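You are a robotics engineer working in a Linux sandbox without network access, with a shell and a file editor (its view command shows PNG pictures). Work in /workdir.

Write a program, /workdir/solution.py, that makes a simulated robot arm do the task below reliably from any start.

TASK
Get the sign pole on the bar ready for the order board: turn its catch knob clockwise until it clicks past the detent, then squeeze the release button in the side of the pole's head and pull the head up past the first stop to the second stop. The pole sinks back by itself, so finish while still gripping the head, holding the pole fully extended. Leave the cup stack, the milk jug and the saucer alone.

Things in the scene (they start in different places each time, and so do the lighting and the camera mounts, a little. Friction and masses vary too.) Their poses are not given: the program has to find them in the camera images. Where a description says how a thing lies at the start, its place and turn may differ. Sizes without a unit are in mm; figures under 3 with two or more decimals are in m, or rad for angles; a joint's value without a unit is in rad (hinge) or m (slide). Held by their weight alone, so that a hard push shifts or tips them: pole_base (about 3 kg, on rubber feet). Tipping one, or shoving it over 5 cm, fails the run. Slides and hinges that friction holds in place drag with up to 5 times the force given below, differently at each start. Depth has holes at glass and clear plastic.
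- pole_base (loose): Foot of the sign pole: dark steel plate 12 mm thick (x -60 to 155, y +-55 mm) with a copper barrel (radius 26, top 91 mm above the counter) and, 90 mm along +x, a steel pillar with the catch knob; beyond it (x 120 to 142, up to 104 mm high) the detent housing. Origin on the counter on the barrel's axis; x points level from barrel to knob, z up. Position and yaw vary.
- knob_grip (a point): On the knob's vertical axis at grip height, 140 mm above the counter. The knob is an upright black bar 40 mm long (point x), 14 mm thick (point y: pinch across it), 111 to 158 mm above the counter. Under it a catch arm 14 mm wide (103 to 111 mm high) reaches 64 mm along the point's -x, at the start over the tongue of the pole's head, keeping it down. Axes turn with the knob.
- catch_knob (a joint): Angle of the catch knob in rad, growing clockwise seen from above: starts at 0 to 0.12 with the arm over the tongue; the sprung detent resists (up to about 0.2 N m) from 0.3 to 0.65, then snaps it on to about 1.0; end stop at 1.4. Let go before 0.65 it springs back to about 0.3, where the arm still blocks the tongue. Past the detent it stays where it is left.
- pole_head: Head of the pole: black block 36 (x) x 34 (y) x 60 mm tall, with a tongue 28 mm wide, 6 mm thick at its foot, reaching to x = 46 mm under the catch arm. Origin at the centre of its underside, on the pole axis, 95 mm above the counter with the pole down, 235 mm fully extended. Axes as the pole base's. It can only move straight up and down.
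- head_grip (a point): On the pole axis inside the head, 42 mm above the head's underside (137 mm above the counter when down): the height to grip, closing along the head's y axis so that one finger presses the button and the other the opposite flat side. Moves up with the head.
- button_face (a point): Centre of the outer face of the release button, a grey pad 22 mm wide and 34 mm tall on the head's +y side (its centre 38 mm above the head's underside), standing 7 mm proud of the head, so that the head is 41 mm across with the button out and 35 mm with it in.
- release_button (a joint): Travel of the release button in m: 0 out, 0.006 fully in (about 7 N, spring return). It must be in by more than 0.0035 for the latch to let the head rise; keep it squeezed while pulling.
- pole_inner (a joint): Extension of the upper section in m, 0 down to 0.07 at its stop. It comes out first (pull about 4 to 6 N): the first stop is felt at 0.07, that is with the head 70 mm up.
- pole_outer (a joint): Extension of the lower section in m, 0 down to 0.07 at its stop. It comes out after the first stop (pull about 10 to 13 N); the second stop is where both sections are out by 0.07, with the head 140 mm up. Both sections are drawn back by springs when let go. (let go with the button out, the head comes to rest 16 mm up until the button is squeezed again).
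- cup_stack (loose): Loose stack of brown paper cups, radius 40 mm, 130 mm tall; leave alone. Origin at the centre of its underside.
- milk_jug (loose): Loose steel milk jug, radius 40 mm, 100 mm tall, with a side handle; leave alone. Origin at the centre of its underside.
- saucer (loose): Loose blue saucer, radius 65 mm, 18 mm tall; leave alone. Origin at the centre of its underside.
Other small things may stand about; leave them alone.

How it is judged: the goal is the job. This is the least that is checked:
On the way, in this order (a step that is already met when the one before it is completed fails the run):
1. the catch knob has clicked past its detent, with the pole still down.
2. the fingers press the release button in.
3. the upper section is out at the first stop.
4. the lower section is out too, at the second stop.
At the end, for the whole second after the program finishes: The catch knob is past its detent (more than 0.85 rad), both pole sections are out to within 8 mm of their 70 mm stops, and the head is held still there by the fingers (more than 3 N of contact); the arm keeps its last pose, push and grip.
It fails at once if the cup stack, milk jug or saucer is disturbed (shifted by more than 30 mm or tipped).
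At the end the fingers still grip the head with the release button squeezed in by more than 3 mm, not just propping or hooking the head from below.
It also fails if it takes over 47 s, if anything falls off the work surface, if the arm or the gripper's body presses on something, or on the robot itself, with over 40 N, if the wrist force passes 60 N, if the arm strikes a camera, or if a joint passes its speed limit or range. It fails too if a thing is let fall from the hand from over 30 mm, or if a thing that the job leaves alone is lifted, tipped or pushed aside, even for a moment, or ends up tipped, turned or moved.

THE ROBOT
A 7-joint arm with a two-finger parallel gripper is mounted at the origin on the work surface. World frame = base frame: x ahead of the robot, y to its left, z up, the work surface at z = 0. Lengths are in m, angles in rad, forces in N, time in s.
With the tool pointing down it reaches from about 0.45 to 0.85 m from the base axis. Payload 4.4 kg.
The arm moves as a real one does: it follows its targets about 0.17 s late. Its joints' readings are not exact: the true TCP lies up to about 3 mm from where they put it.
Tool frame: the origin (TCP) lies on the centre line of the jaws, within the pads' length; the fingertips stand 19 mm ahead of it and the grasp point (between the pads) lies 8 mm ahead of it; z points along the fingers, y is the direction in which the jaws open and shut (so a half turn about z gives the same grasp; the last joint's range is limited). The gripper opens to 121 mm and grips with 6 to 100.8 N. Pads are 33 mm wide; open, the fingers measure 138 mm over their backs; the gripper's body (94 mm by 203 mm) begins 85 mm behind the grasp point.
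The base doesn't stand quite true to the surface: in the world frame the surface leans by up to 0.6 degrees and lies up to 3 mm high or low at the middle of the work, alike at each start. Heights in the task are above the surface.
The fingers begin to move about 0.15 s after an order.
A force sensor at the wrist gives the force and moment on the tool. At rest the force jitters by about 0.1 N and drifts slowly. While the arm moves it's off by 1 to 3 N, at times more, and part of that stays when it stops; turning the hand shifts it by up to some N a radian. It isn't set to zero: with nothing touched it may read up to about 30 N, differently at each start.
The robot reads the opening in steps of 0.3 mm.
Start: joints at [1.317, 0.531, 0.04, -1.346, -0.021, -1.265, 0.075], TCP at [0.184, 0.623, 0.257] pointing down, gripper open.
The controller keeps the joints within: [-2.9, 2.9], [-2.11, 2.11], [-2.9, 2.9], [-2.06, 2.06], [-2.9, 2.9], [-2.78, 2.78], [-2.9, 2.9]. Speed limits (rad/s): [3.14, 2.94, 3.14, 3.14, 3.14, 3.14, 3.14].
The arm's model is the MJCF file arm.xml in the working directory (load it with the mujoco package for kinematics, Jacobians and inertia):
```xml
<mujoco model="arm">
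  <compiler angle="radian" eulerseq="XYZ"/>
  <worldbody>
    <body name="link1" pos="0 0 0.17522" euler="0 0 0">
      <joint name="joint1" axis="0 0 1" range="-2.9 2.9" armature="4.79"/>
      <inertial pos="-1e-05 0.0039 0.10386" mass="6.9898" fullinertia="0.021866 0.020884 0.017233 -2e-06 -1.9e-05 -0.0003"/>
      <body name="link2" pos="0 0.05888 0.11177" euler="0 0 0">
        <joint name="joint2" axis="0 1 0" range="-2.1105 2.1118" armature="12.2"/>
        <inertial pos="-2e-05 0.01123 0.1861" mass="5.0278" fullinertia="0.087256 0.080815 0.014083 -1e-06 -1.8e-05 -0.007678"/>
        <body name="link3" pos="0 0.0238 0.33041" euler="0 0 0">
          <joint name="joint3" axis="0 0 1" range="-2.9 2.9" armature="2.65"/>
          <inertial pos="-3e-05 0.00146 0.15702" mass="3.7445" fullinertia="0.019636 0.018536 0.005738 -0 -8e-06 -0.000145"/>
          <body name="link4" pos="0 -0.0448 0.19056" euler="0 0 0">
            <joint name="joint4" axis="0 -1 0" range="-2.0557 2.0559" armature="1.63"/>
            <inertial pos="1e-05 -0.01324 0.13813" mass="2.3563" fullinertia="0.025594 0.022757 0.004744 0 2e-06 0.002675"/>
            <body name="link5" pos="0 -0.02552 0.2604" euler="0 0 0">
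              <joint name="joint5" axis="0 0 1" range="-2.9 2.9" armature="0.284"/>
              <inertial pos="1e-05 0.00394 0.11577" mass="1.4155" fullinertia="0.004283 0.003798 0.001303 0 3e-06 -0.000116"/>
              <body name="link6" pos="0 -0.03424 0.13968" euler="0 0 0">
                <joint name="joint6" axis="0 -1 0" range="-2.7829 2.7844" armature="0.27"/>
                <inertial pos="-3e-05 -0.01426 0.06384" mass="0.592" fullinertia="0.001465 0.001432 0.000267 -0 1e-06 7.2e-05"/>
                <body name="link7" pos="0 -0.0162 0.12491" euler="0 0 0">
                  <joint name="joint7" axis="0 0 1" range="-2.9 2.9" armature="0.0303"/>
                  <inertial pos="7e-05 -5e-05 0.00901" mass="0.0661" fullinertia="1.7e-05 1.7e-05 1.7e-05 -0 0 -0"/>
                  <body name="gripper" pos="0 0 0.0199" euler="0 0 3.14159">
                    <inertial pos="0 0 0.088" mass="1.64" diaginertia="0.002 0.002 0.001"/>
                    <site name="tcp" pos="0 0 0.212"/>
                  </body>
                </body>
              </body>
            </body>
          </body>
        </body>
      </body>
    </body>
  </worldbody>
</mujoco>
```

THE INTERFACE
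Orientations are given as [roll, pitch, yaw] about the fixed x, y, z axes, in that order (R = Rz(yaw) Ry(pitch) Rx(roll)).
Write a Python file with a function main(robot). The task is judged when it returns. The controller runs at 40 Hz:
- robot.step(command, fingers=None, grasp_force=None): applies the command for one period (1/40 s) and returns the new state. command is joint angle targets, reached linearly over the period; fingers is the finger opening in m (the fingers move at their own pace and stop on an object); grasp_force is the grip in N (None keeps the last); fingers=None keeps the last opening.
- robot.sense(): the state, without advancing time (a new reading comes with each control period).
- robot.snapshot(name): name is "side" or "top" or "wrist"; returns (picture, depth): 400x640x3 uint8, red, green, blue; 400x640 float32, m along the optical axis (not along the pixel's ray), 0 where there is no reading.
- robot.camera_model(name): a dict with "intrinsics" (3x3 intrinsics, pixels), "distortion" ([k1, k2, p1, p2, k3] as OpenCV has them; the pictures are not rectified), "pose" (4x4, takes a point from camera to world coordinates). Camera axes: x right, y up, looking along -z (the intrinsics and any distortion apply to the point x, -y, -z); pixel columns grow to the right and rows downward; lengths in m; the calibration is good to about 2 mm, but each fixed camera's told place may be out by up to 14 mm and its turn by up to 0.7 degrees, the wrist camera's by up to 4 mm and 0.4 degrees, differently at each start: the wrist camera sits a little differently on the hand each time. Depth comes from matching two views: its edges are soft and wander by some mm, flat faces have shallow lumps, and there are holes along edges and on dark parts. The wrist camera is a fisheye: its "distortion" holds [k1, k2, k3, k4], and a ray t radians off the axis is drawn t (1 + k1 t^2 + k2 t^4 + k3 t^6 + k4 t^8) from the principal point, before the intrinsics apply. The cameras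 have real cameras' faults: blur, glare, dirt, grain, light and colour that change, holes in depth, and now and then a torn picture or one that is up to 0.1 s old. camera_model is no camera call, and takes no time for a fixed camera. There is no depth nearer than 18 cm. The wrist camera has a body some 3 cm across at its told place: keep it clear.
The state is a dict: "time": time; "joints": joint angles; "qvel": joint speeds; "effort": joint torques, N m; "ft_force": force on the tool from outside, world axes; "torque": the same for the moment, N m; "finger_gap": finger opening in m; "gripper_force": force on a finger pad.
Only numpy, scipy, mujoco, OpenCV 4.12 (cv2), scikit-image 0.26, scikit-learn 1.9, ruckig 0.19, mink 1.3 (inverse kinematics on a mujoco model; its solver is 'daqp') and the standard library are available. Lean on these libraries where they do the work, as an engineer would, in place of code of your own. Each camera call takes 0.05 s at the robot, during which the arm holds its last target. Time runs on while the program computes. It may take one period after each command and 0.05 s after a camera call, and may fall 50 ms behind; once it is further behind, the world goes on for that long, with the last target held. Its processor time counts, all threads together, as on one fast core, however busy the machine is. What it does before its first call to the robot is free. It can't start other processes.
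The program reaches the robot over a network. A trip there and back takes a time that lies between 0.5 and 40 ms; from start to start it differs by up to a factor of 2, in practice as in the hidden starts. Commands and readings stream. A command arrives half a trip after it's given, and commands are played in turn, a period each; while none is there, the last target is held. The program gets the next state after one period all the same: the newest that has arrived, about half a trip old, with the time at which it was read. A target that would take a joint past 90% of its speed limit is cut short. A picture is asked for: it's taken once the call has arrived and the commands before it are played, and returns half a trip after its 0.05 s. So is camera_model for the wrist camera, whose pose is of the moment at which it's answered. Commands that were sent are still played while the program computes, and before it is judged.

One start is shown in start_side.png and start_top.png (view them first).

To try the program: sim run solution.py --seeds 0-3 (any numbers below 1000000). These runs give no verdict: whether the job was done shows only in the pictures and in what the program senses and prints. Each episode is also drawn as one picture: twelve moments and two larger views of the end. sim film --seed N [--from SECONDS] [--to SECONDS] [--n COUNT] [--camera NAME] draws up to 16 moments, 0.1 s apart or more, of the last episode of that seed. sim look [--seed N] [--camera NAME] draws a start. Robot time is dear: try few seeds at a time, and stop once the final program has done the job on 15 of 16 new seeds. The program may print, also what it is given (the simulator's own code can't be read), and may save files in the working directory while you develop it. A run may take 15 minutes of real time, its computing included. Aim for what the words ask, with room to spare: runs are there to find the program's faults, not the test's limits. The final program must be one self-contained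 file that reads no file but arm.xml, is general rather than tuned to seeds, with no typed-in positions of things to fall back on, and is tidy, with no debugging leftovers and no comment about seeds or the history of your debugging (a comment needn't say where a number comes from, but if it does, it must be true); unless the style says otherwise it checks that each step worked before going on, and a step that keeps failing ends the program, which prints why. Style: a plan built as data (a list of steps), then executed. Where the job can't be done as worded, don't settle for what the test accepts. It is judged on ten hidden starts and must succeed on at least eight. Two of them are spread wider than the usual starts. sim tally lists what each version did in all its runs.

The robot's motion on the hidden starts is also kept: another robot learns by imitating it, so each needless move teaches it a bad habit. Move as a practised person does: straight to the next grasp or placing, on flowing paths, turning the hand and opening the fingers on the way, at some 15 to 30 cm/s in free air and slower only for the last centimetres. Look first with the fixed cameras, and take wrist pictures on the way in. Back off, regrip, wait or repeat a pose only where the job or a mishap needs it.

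View /workdir/start_side.png

View /workdir/start_top.png

```bash
cd /workdir; ls -la; cat arm.xml | head -5; sim --help; sim run --help; sim look --help; sim film --help; nproc
```

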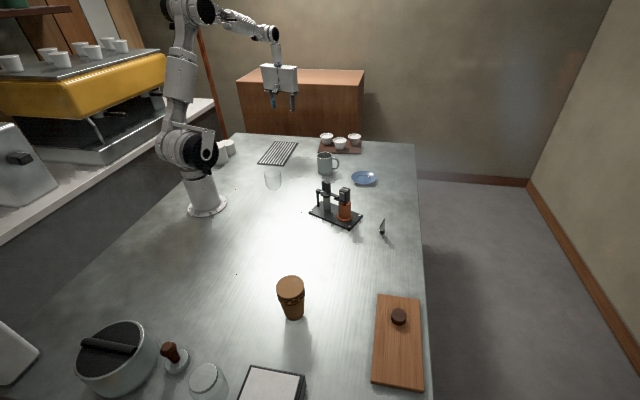

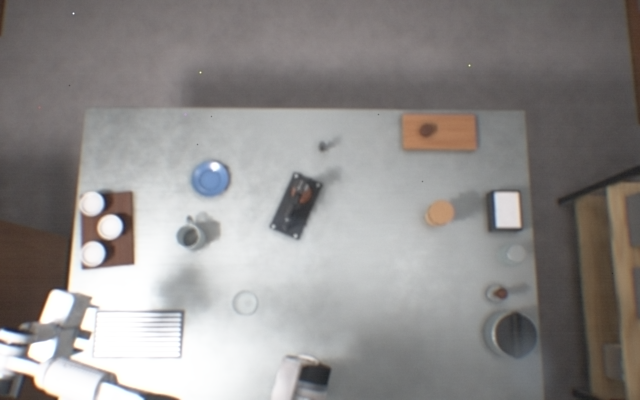

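```text
total 572
drwxr-xr-x  3 agent agent   4096 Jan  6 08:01 .
drwxr-xr-x 23 root  root    4096 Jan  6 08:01 ..
-rw-r--r--  1 agent agent   2417 Jan  1  1970 arm.xml
drwxr-xr-x  2 agent agent   4096 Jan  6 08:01 pics
-rw-r--r--  1 agent agent 317319 Jan  1  1970 start_side.png
-rw-r--r--  1 agent agent 247203 Jan  1  1970 start_top.png
<mujoco model="arm">
  <compiler angle="radian" eulerseq="XYZ"/>
  <worldbody>
    <body name="link1" pos="0 0 0.17522" euler="0 0 0">
      <joint name="joint1" axis="0 0 1" range="-2.9 2.9" armature="4.79"/>
usage: sim [-h] {run,look,film,tally} ...

positional arguments:
  {run,look,film,tally}

options:
  -h, --help            show this help message and exit
usage: sim run [-h] [--seeds SEEDS] [--film] program

positional arguments:
  program

options:
  -h, --help     show this help message and exit
  --seeds SEEDS
  --film
usage: sim look [-h] [--seed SEED] [--camera CAMERA]

options:
  -h, --help       show this help message and exit
  --seed SEED
  --camera CAMERA
usage: sim film [-h] [--seed SEED] [--from START] [--to STOP] [--n N]
                [--camera CAMERA]

options:
  -h, --help       show this help message and exit
  --seed SEED
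  --from START
  --to STOP
  --n N
  --camera CAMERA
4
```

```bash
cd /workdir; mkdir -p data; cat > probe.py <<'E'
import numpy as np, pickle, os, time
def main(robot):
    d={}
    d['s']=robot.sense()
    for n in ['top','side','wrist']:
        d[n]=robot.snapshot(n); d[n+'_m']=robot.camera_model(n)
        print(n,d[n+'_m'], robot.sense()['time'])
    print(d['s'])
    k=len(os.listdir('data'))
    pickle.dump(d,open('data/p%d_%d.pkl'%(k,os.getpid()),'wb'))
E
sim run probe.py --seeds 0-3; ls data pics
```

```text
seed 0: ran (1.47 s)
  peaks (forces smoothed over 0.04 s; joint_speed as a share of its limit): {'wrist_N': 0.05, 'joint_speed': 0.0}
  printed:
    top {'intrinsics': array([[536.05,   0.  , 319.5 ],
           [  0.  , 536.05, 199.5 ],
           [  0.  ,   0.  ,   1.  ]]), 'distortion': array([0., 0., 0., 0., 0.]), 'pose': array([[-1.29839987e-02,  9.82461963e-01, -1.86010503e-01,
             2.83767114e-01],
           [-9.99913786e-01, -1.31217403e-02,  4.90663664e-04,
            -5.23634532e-02],
           [-1.95872312e-03,  1.86000837e-01,  9.82547634e-01,
             1.83398519e+00],
           [ 0.00000000e+00,  0.00000000e+00,  0.00000000e+00,
             1.00000000e+00]])} 0.0583
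    side {'intrinsics': array([[289.35      ,   0.        , 334.24444444],
           [  0.        , 289.35      , 202.59444444],
           [  0.        ,   0.        ,   1.        ]]), 'distortion': array([0., 0., 0., 0., 0.]), 'pose': array([[ 9.84487717e-01, -1.05411786e-01,  1.40257943e-01,
             7.65852508e-01],
           [ 1.75453439e-01,  5.90742192e-01, -7.87553016e-01,
            -9.45164542e-01],
           [ 1.61085102e-04,  7.99945009e-01,  6.00073293e-01,
             7.87663873e-01],
           [ 0.00000000e+00,  0.00000000e+00,  0.00000000e+00,
             1.00000000e+00]])} 0.1167
    wrist {'intrinsics': array([[213.92,   0.  , 329.58],
           [  0.  , 214.28, 201.54],
           [  0.  ,   0.  ,   1.  ]]), 'distortion': array([-0.01853, -0.00717,  0.00155, -0.00011]), 'pose': array([[ 9.58529777e-01,  2.79139186e-01,  5.74628797e-02,
             2.24175282e-01],
           [-2.84992347e-01,  9.38965173e-01,  1.92675288e-01,
             6.79655252e-01],
           [-1.72419757e-04, -2.01061482e-01,  9.79578609e-01,
             4.48690873e-01],
           [ 0.00000000e+00,  0.00000000e+00,  0.00000000e+00,
             1.00000000e+00]])} 0.175
    {'time': 0.0, 'joints': array([ 1.31729943,  0.53188331,  0.04037831, -1.34582722, -0.02127098,
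           -1.26502011,  0.07540981]), 'qvel': array([-0.00114043, -0.00057236, -0.00094851, -0.0003357 ,  0.00018935,
            0.0029015 , -0.00016159]), 'effort': array([-1.86382106e-01, -4.64909023e+01, -2.21130924e+00,  1.81916096e+01,
           -1.04097420e+00, -5.40441712e-03,  3.12162506e-02]), 'ft_force': array([  8.97506917,  17.57405367, -29.45720526]), 'torque': array([ 0.44046178, -0.55140377, -0.19774796]), 'gripper_force': 0.0, 'finger_gap': 0.120978}
seed 1: ran (1.47 s)
  peaks (forces smoothed over 0.04 s; joint_speed as a share of its limit): {'wrist_N': 0.05, 'joint_speed': 0.0}
  printed:
    top {'intrinsics': array([[536.05,   0.  , 319.5 ],
           [  0.  , 536.05, 199.5 ],
           [  0.  ,   0.  ,   1.  ]]), 'distortion': array([0., 0., 0., 0., 0.]), 'pose': array([[-0.01957251,  0.98126386, -0.19167199,  0.25641224],
           [-0.99972184, -0.02173102, -0.00916569, -0.03879625],
           [-0.01315918,  0.19143928,  0.98141624,  1.84879997],
           [ 0.        ,  0.        ,  0.        ,  1.        ]])} 0.0583
    side {'intrinsics': array([[289.35      ,   0.        , 334.24444444],
           [  0.        , 289.35      , 202.59444444],
           [  0.        ,   0.        ,   1.        ]]), 'distortion': array([0., 0., 0., 0., 0.]), 'pose': array([[ 0.98815925, -0.07064293,  0.13620156,  0.76568969],
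           [ 0.15080968,  0.61060283, -0.77744493, -0.93169354],
           [-0.02824407,  0.78877992,  0.61402648,  0.80306724],
           [ 0.        ,  0.        ,  0.        ,  1.        ]])} 0.1167
    wrist {'intrinsics': array([[213.92,   0.  , 329.58],
           [  0.  , 214.28, 201.54],
           [  0.  ,   0.  ,   1.  ]]), 'distortion': array([-0.01853, -0.00717,  0.00155, -0.00011]), 'pose': array([[ 9.58529777e-01,  2.79139186e-01,  5.74628797e-02,
             2.24174255e-01],
           [-2.84992347e-01,  9.38965173e-01,  1.92675288e-01,
             6.79655703e-01],
           [-1.72419757e-04, -2.01061482e-01,  9.79578609e-01,
             4.48690312e-01],
           [ 0.00000000e+00,  0.00000000e+00,  0.00000000e+00,
             1.00000000e+00]])} 0.175
    {'time': 0.0, 'joints': array([ 1.31730567,  0.53188903,  0.04036961, -1.34583342, -0.02126922,
           -1.26500363,  0.07539749]), 'qvel': array([-0.00098082, -0.00016701,  0.00113389,  0.00060854,  0.00032636,
            0.002073  ,  0.00015111]), 'effort': array([-1.81826211e-01, -4.64570021e+01, -2.19501218e+00,  1.82319640e+01,
           -1.01077635e+00,  7.61562893e-03,  3.06854649e-02]), 'ft_force': array([  2.70657259, -16.5228715 ,  -7.58970649]), 'torque': array([-0.18519563,  0.04236286, -0.18363354]), 'gripper_force': 0.0, 'finger_gap': 0.120978}
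seed 2: ran (1.48 s)
  peaks (forces smoothed over 0.04 s; joint_speed as a share of its limit): {'wrist_N': 0.05, 'joint_speed': 0.0}
  printed:
    top {'intrinsics': array([[536.05,   0.  , 319.5 ],
           [  0.  , 536.05, 199.5 ],
           [  0.  ,   0.  ,   1.  ]]), 'distortion': array([0., 0., 0., 0., 0.]), 'pose': array([[ 0.01313244,  0.98101621, -0.19348059,  0.27489851],
           [-0.99979678,  0.01584253,  0.01246637, -0.02569111],
           [ 0.01529493,  0.19327755,  0.9810249 ,  1.86301304],
           [ 0.        ,  0.        ,  0.        ,  1.        ]])} 0.0583
    side {'intrinsics': array([[289.35      ,   0.        , 334.24444444],
           [  0.        , 289.35      , 202.59444444],
           [  0.        ,   0.        ,   1.        ]]), 'distortion': array([0., 0., 0., 0., 0.]), 'pose': array([[ 0.98582635, -0.1167347 ,  0.12049655,  0.76424758],
           [ 0.16717168,  0.62295328, -0.7641877 , -0.92287352],
           [ 0.0141435 ,  0.77349998,  0.63363849,  0.82625848],
           [ 0.        ,  0.        ,  0.        ,  1.        ]])} 0.1167
    wrist {'intrinsics': array([[213.92,   0.  , 329.58],
           [  0.  , 214.28, 201.54],
           [  0.  ,   0.  ,   1.  ]]), 'distortion': array([-0.01853, -0.00717,  0.00155, -0.00011]), 'pose': array([[ 9.58529777e-01,  2.79139186e-01,  5.74628797e-02,
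             2.24173880e-01],
           [-2.84992347e-01,  9.38965173e-01,  1.92675288e-01,
             6.79655910e-01],
           [-1.72419757e-04, -2.01061482e-01,  9.79578609e-01,
             4.48690081e-01],
           [ 0.00000000e+00,  0.00000000e+00,  0.00000000e+00,
             1.00000000e+00]])} 0.1833
    {'time': 0.0, 'joints': array([ 1.31731406,  0.53188924,  0.04037362, -1.3458278 , -0.021276  ,
           -1.26499863,  0.07540165]), 'qvel': array([ 0.00063144,  0.00026847,  0.00060953, -0.00113142,  0.00019162,
            0.00151608, -0.00018629]), 'effort': array([-1.86993678e-01, -4.64881186e+01, -2.24567869e+00,  1.81912398e+01,
           -1.03168688e+00, -3.10365982e-03, -5.45215908e-03]), 'ft_force': array([ -0.66814631,  -6.48615455, -25.21790563]), 'torque': array([ 0.19847708,  0.36064788, -0.100038  ]), 'gripper_force': 0.0, 'finger_gap': 0.120978}
seed 3: ran (1.47 s)
  peaks (forces smoothed over 0.04 s; joint_speed as a share of its limit): {'wrist_N': 0.05, 'joint_speed': 0.0}
  printed:
    top {'intrinsics': array([[536.05,   0.  , 319.5 ],
           [  0.  , 536.05, 199.5 ],
           [  0.  ,   0.  ,   1.  ]]), 'distortion': array([0., 0., 0., 0., 0.]), 'pose': array([[ 2.34028947e-02,  9.85283957e-01, -1.69315769e-01,
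             2.86994858e-01],
           [-9.99725470e-01,  2.32571429e-02, -2.84427197e-03,
            -4.19899388e-02],
           [ 1.13538549e-03,  1.69335851e-01,  9.85557751e-01,
             1.86217068e+00],
           [ 0.00000000e+00,  0.00000000e+00,  0.00000000e+00,
             1.00000000e+00]])} 0.0583
    side {'intrinsics': array([[289.35      ,   0.        , 334.24444444],
           [  0.        , 289.35      , 202.59444444],
           [  0.        ,   0.        ,   1.        ]]), 'distortion': array([0., 0., 0., 0., 0.]), 'pose': array([[ 0.98569052, -0.10822682,  0.12923294,  0.74523424],
           [ 0.16847071,  0.6068502 , -0.77675637, -0.91364898],
           [ 0.00564084,  0.78741335,  0.61639954,  0.79225016],
           [ 0.        ,  0.        ,  0.        ,  1.        ]])} 0.1167
    wrist {'intrinsics': array([[213.92,   0.  , 329.58],
           [  0.  , 214.28, 201.54],
           [  0.  ,   0.  ,   1.  ]]), 'distortion': array([-0.01853, -0.00717,  0.00155, -0.00011]), 'pose': array([[ 9.58529777e-01,  2.79139186e-01,  5.74628797e-02,
             2.24175029e-01],
           [-2.84992347e-01,  9.38965173e-01,  1.92675288e-01,
             6.79655731e-01],
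           [-1.72419757e-04, -2.01061482e-01,  9.79578609e-01,
             4.48690488e-01],
           [ 0.00000000e+00,  0.00000000e+00,  0.00000000e+00,
             1.00000000e+00]])} 0.175
    {'time': 0.0, 'joints': array([ 1.31730801,  0.53188812,  0.0403674 , -1.34582851, -0.02126083,
           -1.26500691,  0.07540361]), 'qvel': array([ 6.17082227e-05,  4.83888915e-04, -2.59966411e-04, -8.77290045e-04,
           -3.37176305e-04,  5.80398948e-04, -3.28622094e-04]), 'effort': array([-1.52576154e-01, -4.64736421e+01, -2.22797978e+00,  1.81602804e+01,
           -1.03256823e+00,  1.65728582e-02,  3.77605784e-02]), 'ft_force': array([ 8.22482423, -0.16944157,  0.50173311]), 'torque': array([-0.00211606, -0.11198789, -0.06851236]), 'gripper_force': 0.0, 'finger_gap': 0.120978}
4 run
data:
p0_941.pkl
p1_939.pkl
p2_940.pkl
p3_944.pkl

pics:
```

```bash
cd /workdir; cat > v.py <<'E'
import pickle,glob,numpy as np,cv2
def cloud(dep,m):
    K=m['intrinsics'];T=m['pose']
    v,u=np.mgrid[:400,:640]
    x=(u-K[0,2])/K[0,0];y=(v-K[1,2])/K[1,1]
    P=np.stack([x*dep,-y*dep,-dep],-1)
    return P@T[:3,:3].T+T[:3,3]
rows=[]
for f in sorted(glob.glob('data/p*.pkl')):
    d=pickle.load(open(f,'rb'));r=[]
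    for n in['top','side']:
        im,dep=d[n];P=cloud(dep,d[n+'_m'])
        h=cv2.applyColorMap(np.clip((P[...,2]+.03)/.23*255,0,255).astype('u1'),cv2.COLORMAP_TURBO);h[dep==0]=0
        r+= [im[...,::-1],h]
    rows.append(np.hstack(r))
a=np.vstack(rows)
cv2.imwrite('a.png',a[:,:1280]);cv2.imwrite('b.png',a[:,1280:])
d=pickle.load(open(f,'rb'));im,dep=d['wrist']
h=cv2.applyColorMap(np.clip(dep/.8*255,0,255).astype('u1'),cv2.COLORMAP_TURBO);h[dep==0]=0
cv2.imwrite('c.png',np.hstack([im[...,::-1],h]))
E
python v.py
```

View /workdir/a.png

View /workdir/b.png

View /workdir/c.png

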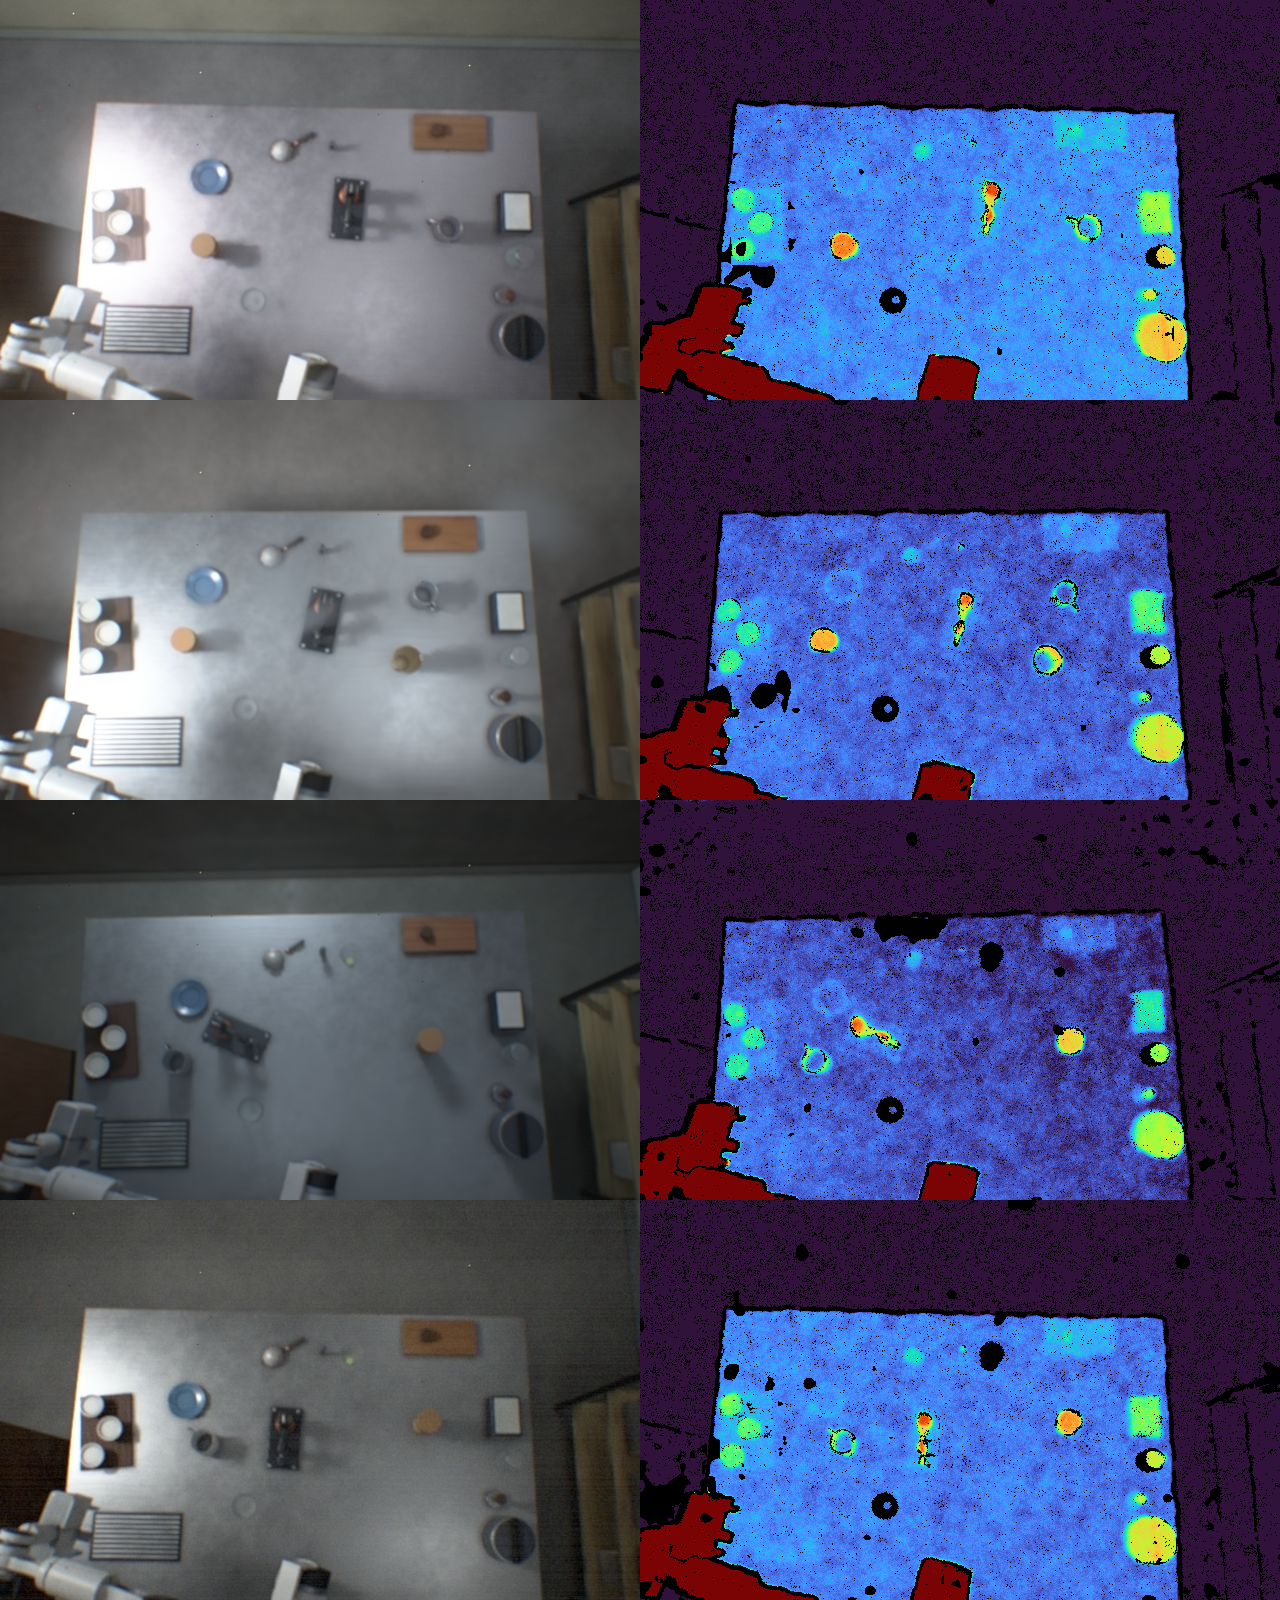

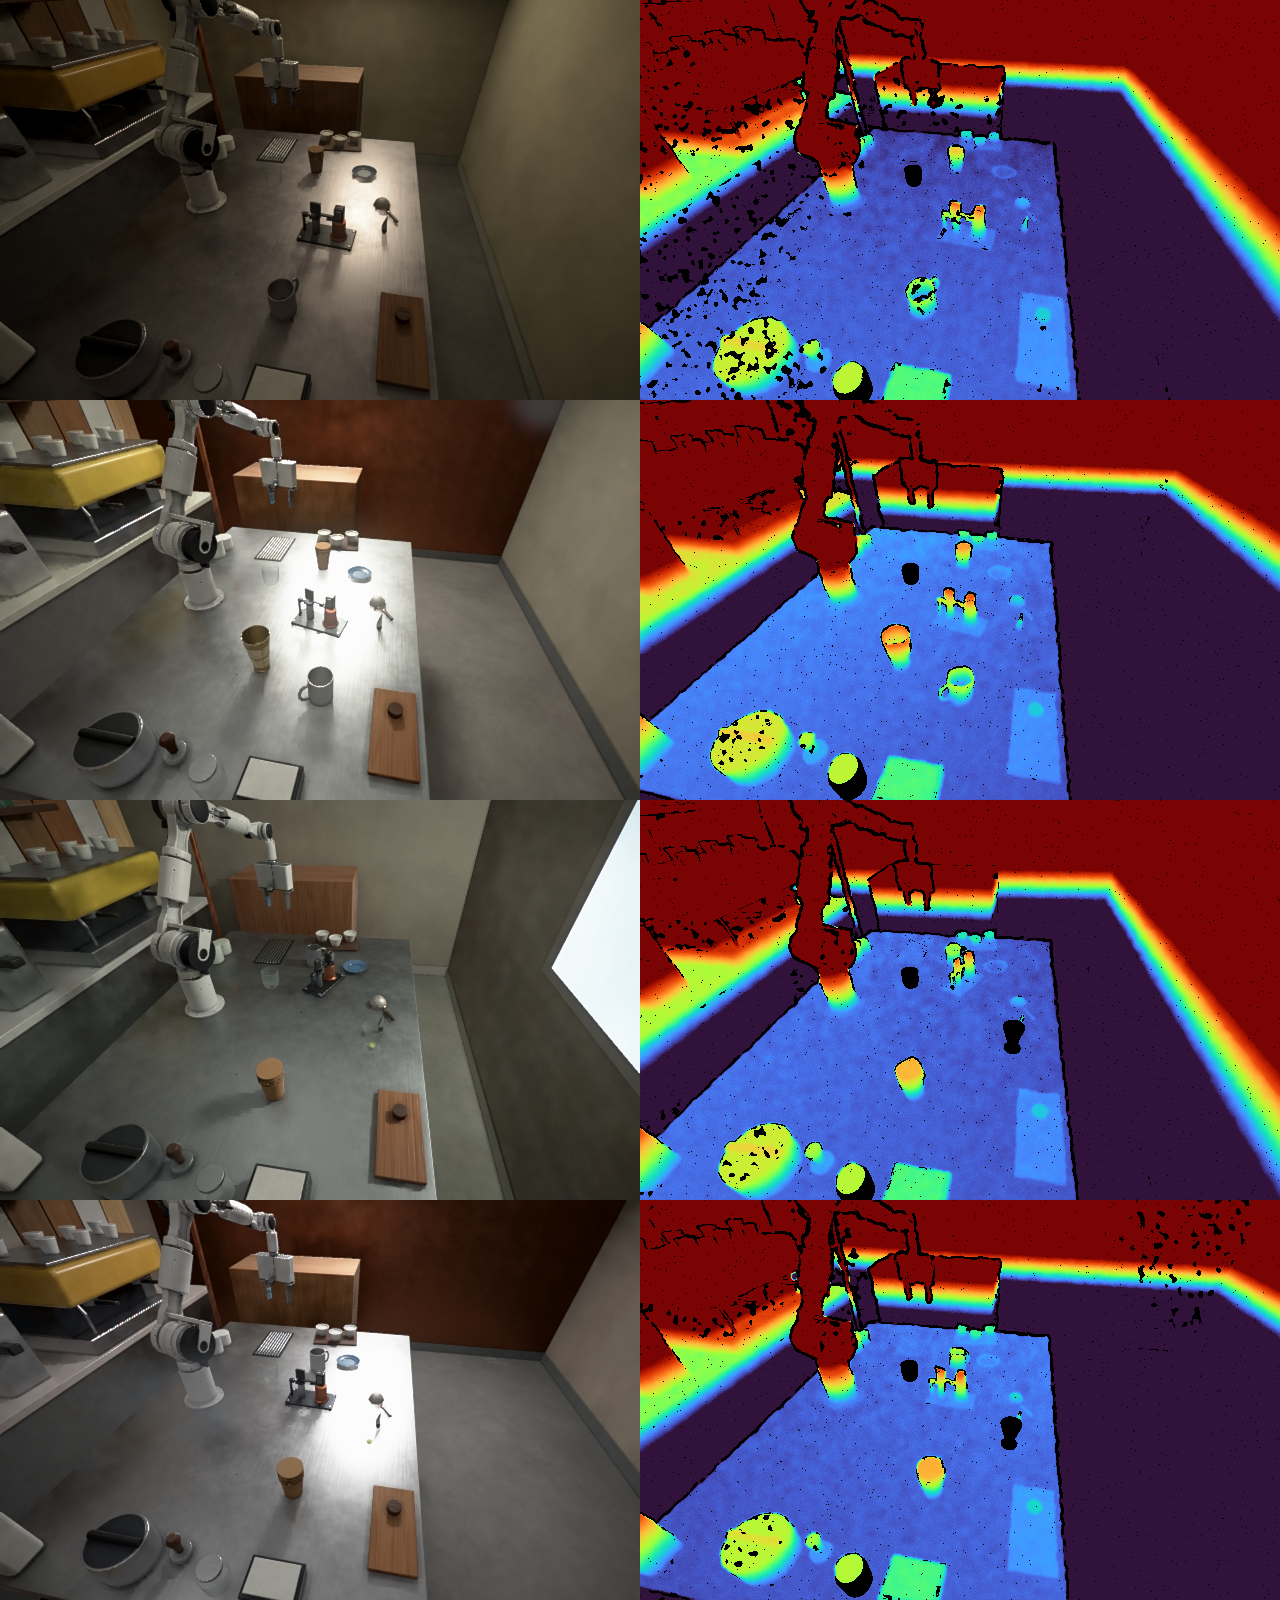

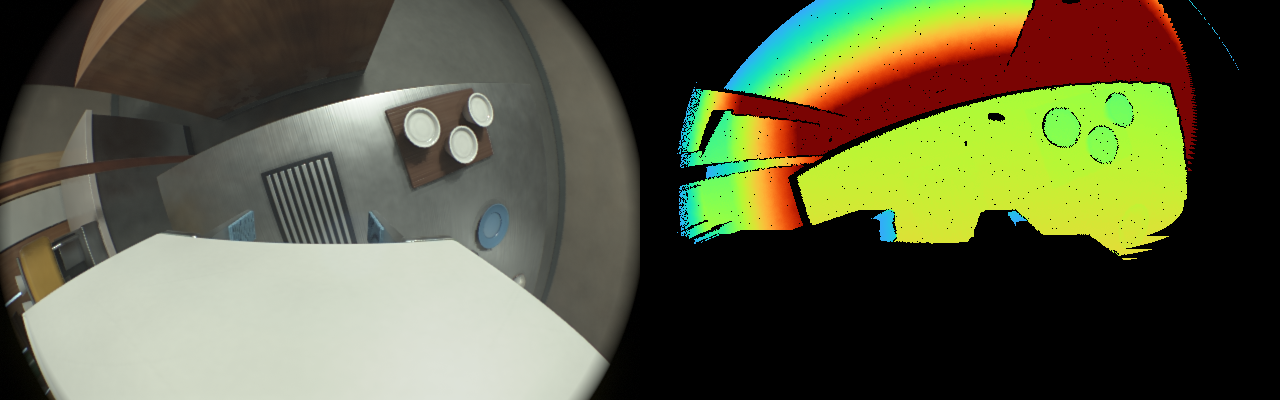

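```bash
cd /workdir; cat > k.py <<'E'
import mujoco,pickle,glob,numpy as np,cv2
np.set_printoptions(precision=4,suppress=True)
m=mujoco.MjModel.from_xml_path('arm.xml');d=mujoco.MjData(m)
D=pickle.load(open(sorted(glob.glob('data/p*'))[0],'rb'))
d.qpos[:]=D['s']['joints'];mujoco.mj_kinematics(m,d)
T=np.eye(4);T[:3,:3]=d.site_xmat[0].reshape(3,3);T[:3,3]=d.site_xpos[0];print(T);print(np.linalg.inv(T)@D['wrist_m']['pose'])
r=[]
for f in sorted(glob.glob('data/p*')):
    D=pickle.load(open(f,'rb'));im,dep=D['wrist']
    h=cv2.applyColorMap(np.clip((dep-.15)/.1*255,0,255).astype('u1'),cv2.COLORMAP_TURBO);h[dep==0]=0
    r.append(cv2.resize(np.hstack([im[195:255,200:420,::-1],h[195:255,200:420]]),None,fx=4,fy=4,interpolation=cv2.INTER_NEAREST))
cv2.imwrite('a.png',np.vstack(r))
E
python k.py; python -c "
import mink,ruckig;print(dir(mink));print(dir(ruckig))"
```

View /workdir/a.png

```text
[[ 0.2837  0.9589 -0.0003  0.1844]
 [ 0.9589 -0.2837 -0.0007  0.6233]
 [-0.0007 -0.0001 -1.      0.257 ]
 [ 0.      0.      0.      1.    ]]
[[-0.0013  0.9797  0.2004  0.0652]
 [ 1.      0.0013  0.0003  0.0221]
 [ 0.      0.2004 -0.9797 -0.1917]
 [ 0.      0.      0.      1.    ]]
['AxisAlignTask', 'CollisionAvoidanceLimit', 'ComTask', 'Configuration', 'ConfigurationLimit', 'Constraint', 'DampingTask', 'DofFreezingTask', 'EqualityConstraintTask', 'FRAME_TO_ENUM', 'FRAME_TO_JAC_FUNC', 'FRAME_TO_POS_ATTR', 'FRAME_TO_XMAT_ATTR', 'FrameTask', 'FreeJointVelocityLimit', 'IntegrationTimestepNotSet', 'InvalidConstraint', 'InvalidDamping', 'InvalidFrame', 'InvalidGain', 'InvalidKeyframe', 'InvalidMocapBody', 'InvalidTarget', 'KineticEnergyRegularizationTask', 'Limit', 'LimitDefinitionError', 'LookAtTask', 'MatrixLieGroup', 'MinkError', 'NoSolutionFound', 'NotWithinConfigurationLimits', 'Objective', 'PostureTask', 'RelativeFrameTask', 'SE3', 'SO3', 'SUPPORTED_FRAMES', 'TargetNotSet', 'Task', 'TaskDefinitionError', 'UnsupportedFrame', 'VelocityLimit', '__builtins__', '__cached__', '__doc__', '__file__',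 '__loader__', '__name__', '__package__', '__path__', '__spec__', 'build_ik', 'configuration', 'constants', 'custom_configuration_vector', 'exceptions', 'get_body_geom_ids', 'get_body_joint_ids', 'get_freejoint_dims', 'get_subtree_body_ids', 'get_subtree_geom_ids', 'get_subtree_joint_ids', 'lie', 'limits', 'move_mocap_to_frame', 'solve_ik', 'tasks', 'utils']
['Bound', 'BrakeProfile', 'Continuous', 'ControlInterface', 'Discrete', 'DurationDiscretization', 'Error', 'ErrorExecutionTimeCalculation', 'ErrorInvalidInput', 'ErrorPositionalLimits', 'ErrorSynchronizationCalculation', 'Finished', 'InputParameter', 'No', 'OutputParameter', 'Phase', 'Position', 'Profile', 'Result', 'Ruckig', 'RuckigError', 'Synchronization', 'Time', 'TimeIfNecessary', 'Trajectory', 'Velocity', 'Working', '__doc__', '__file__', '__loader__', '__name__', '__package__', '__spec__', '__version__']
```

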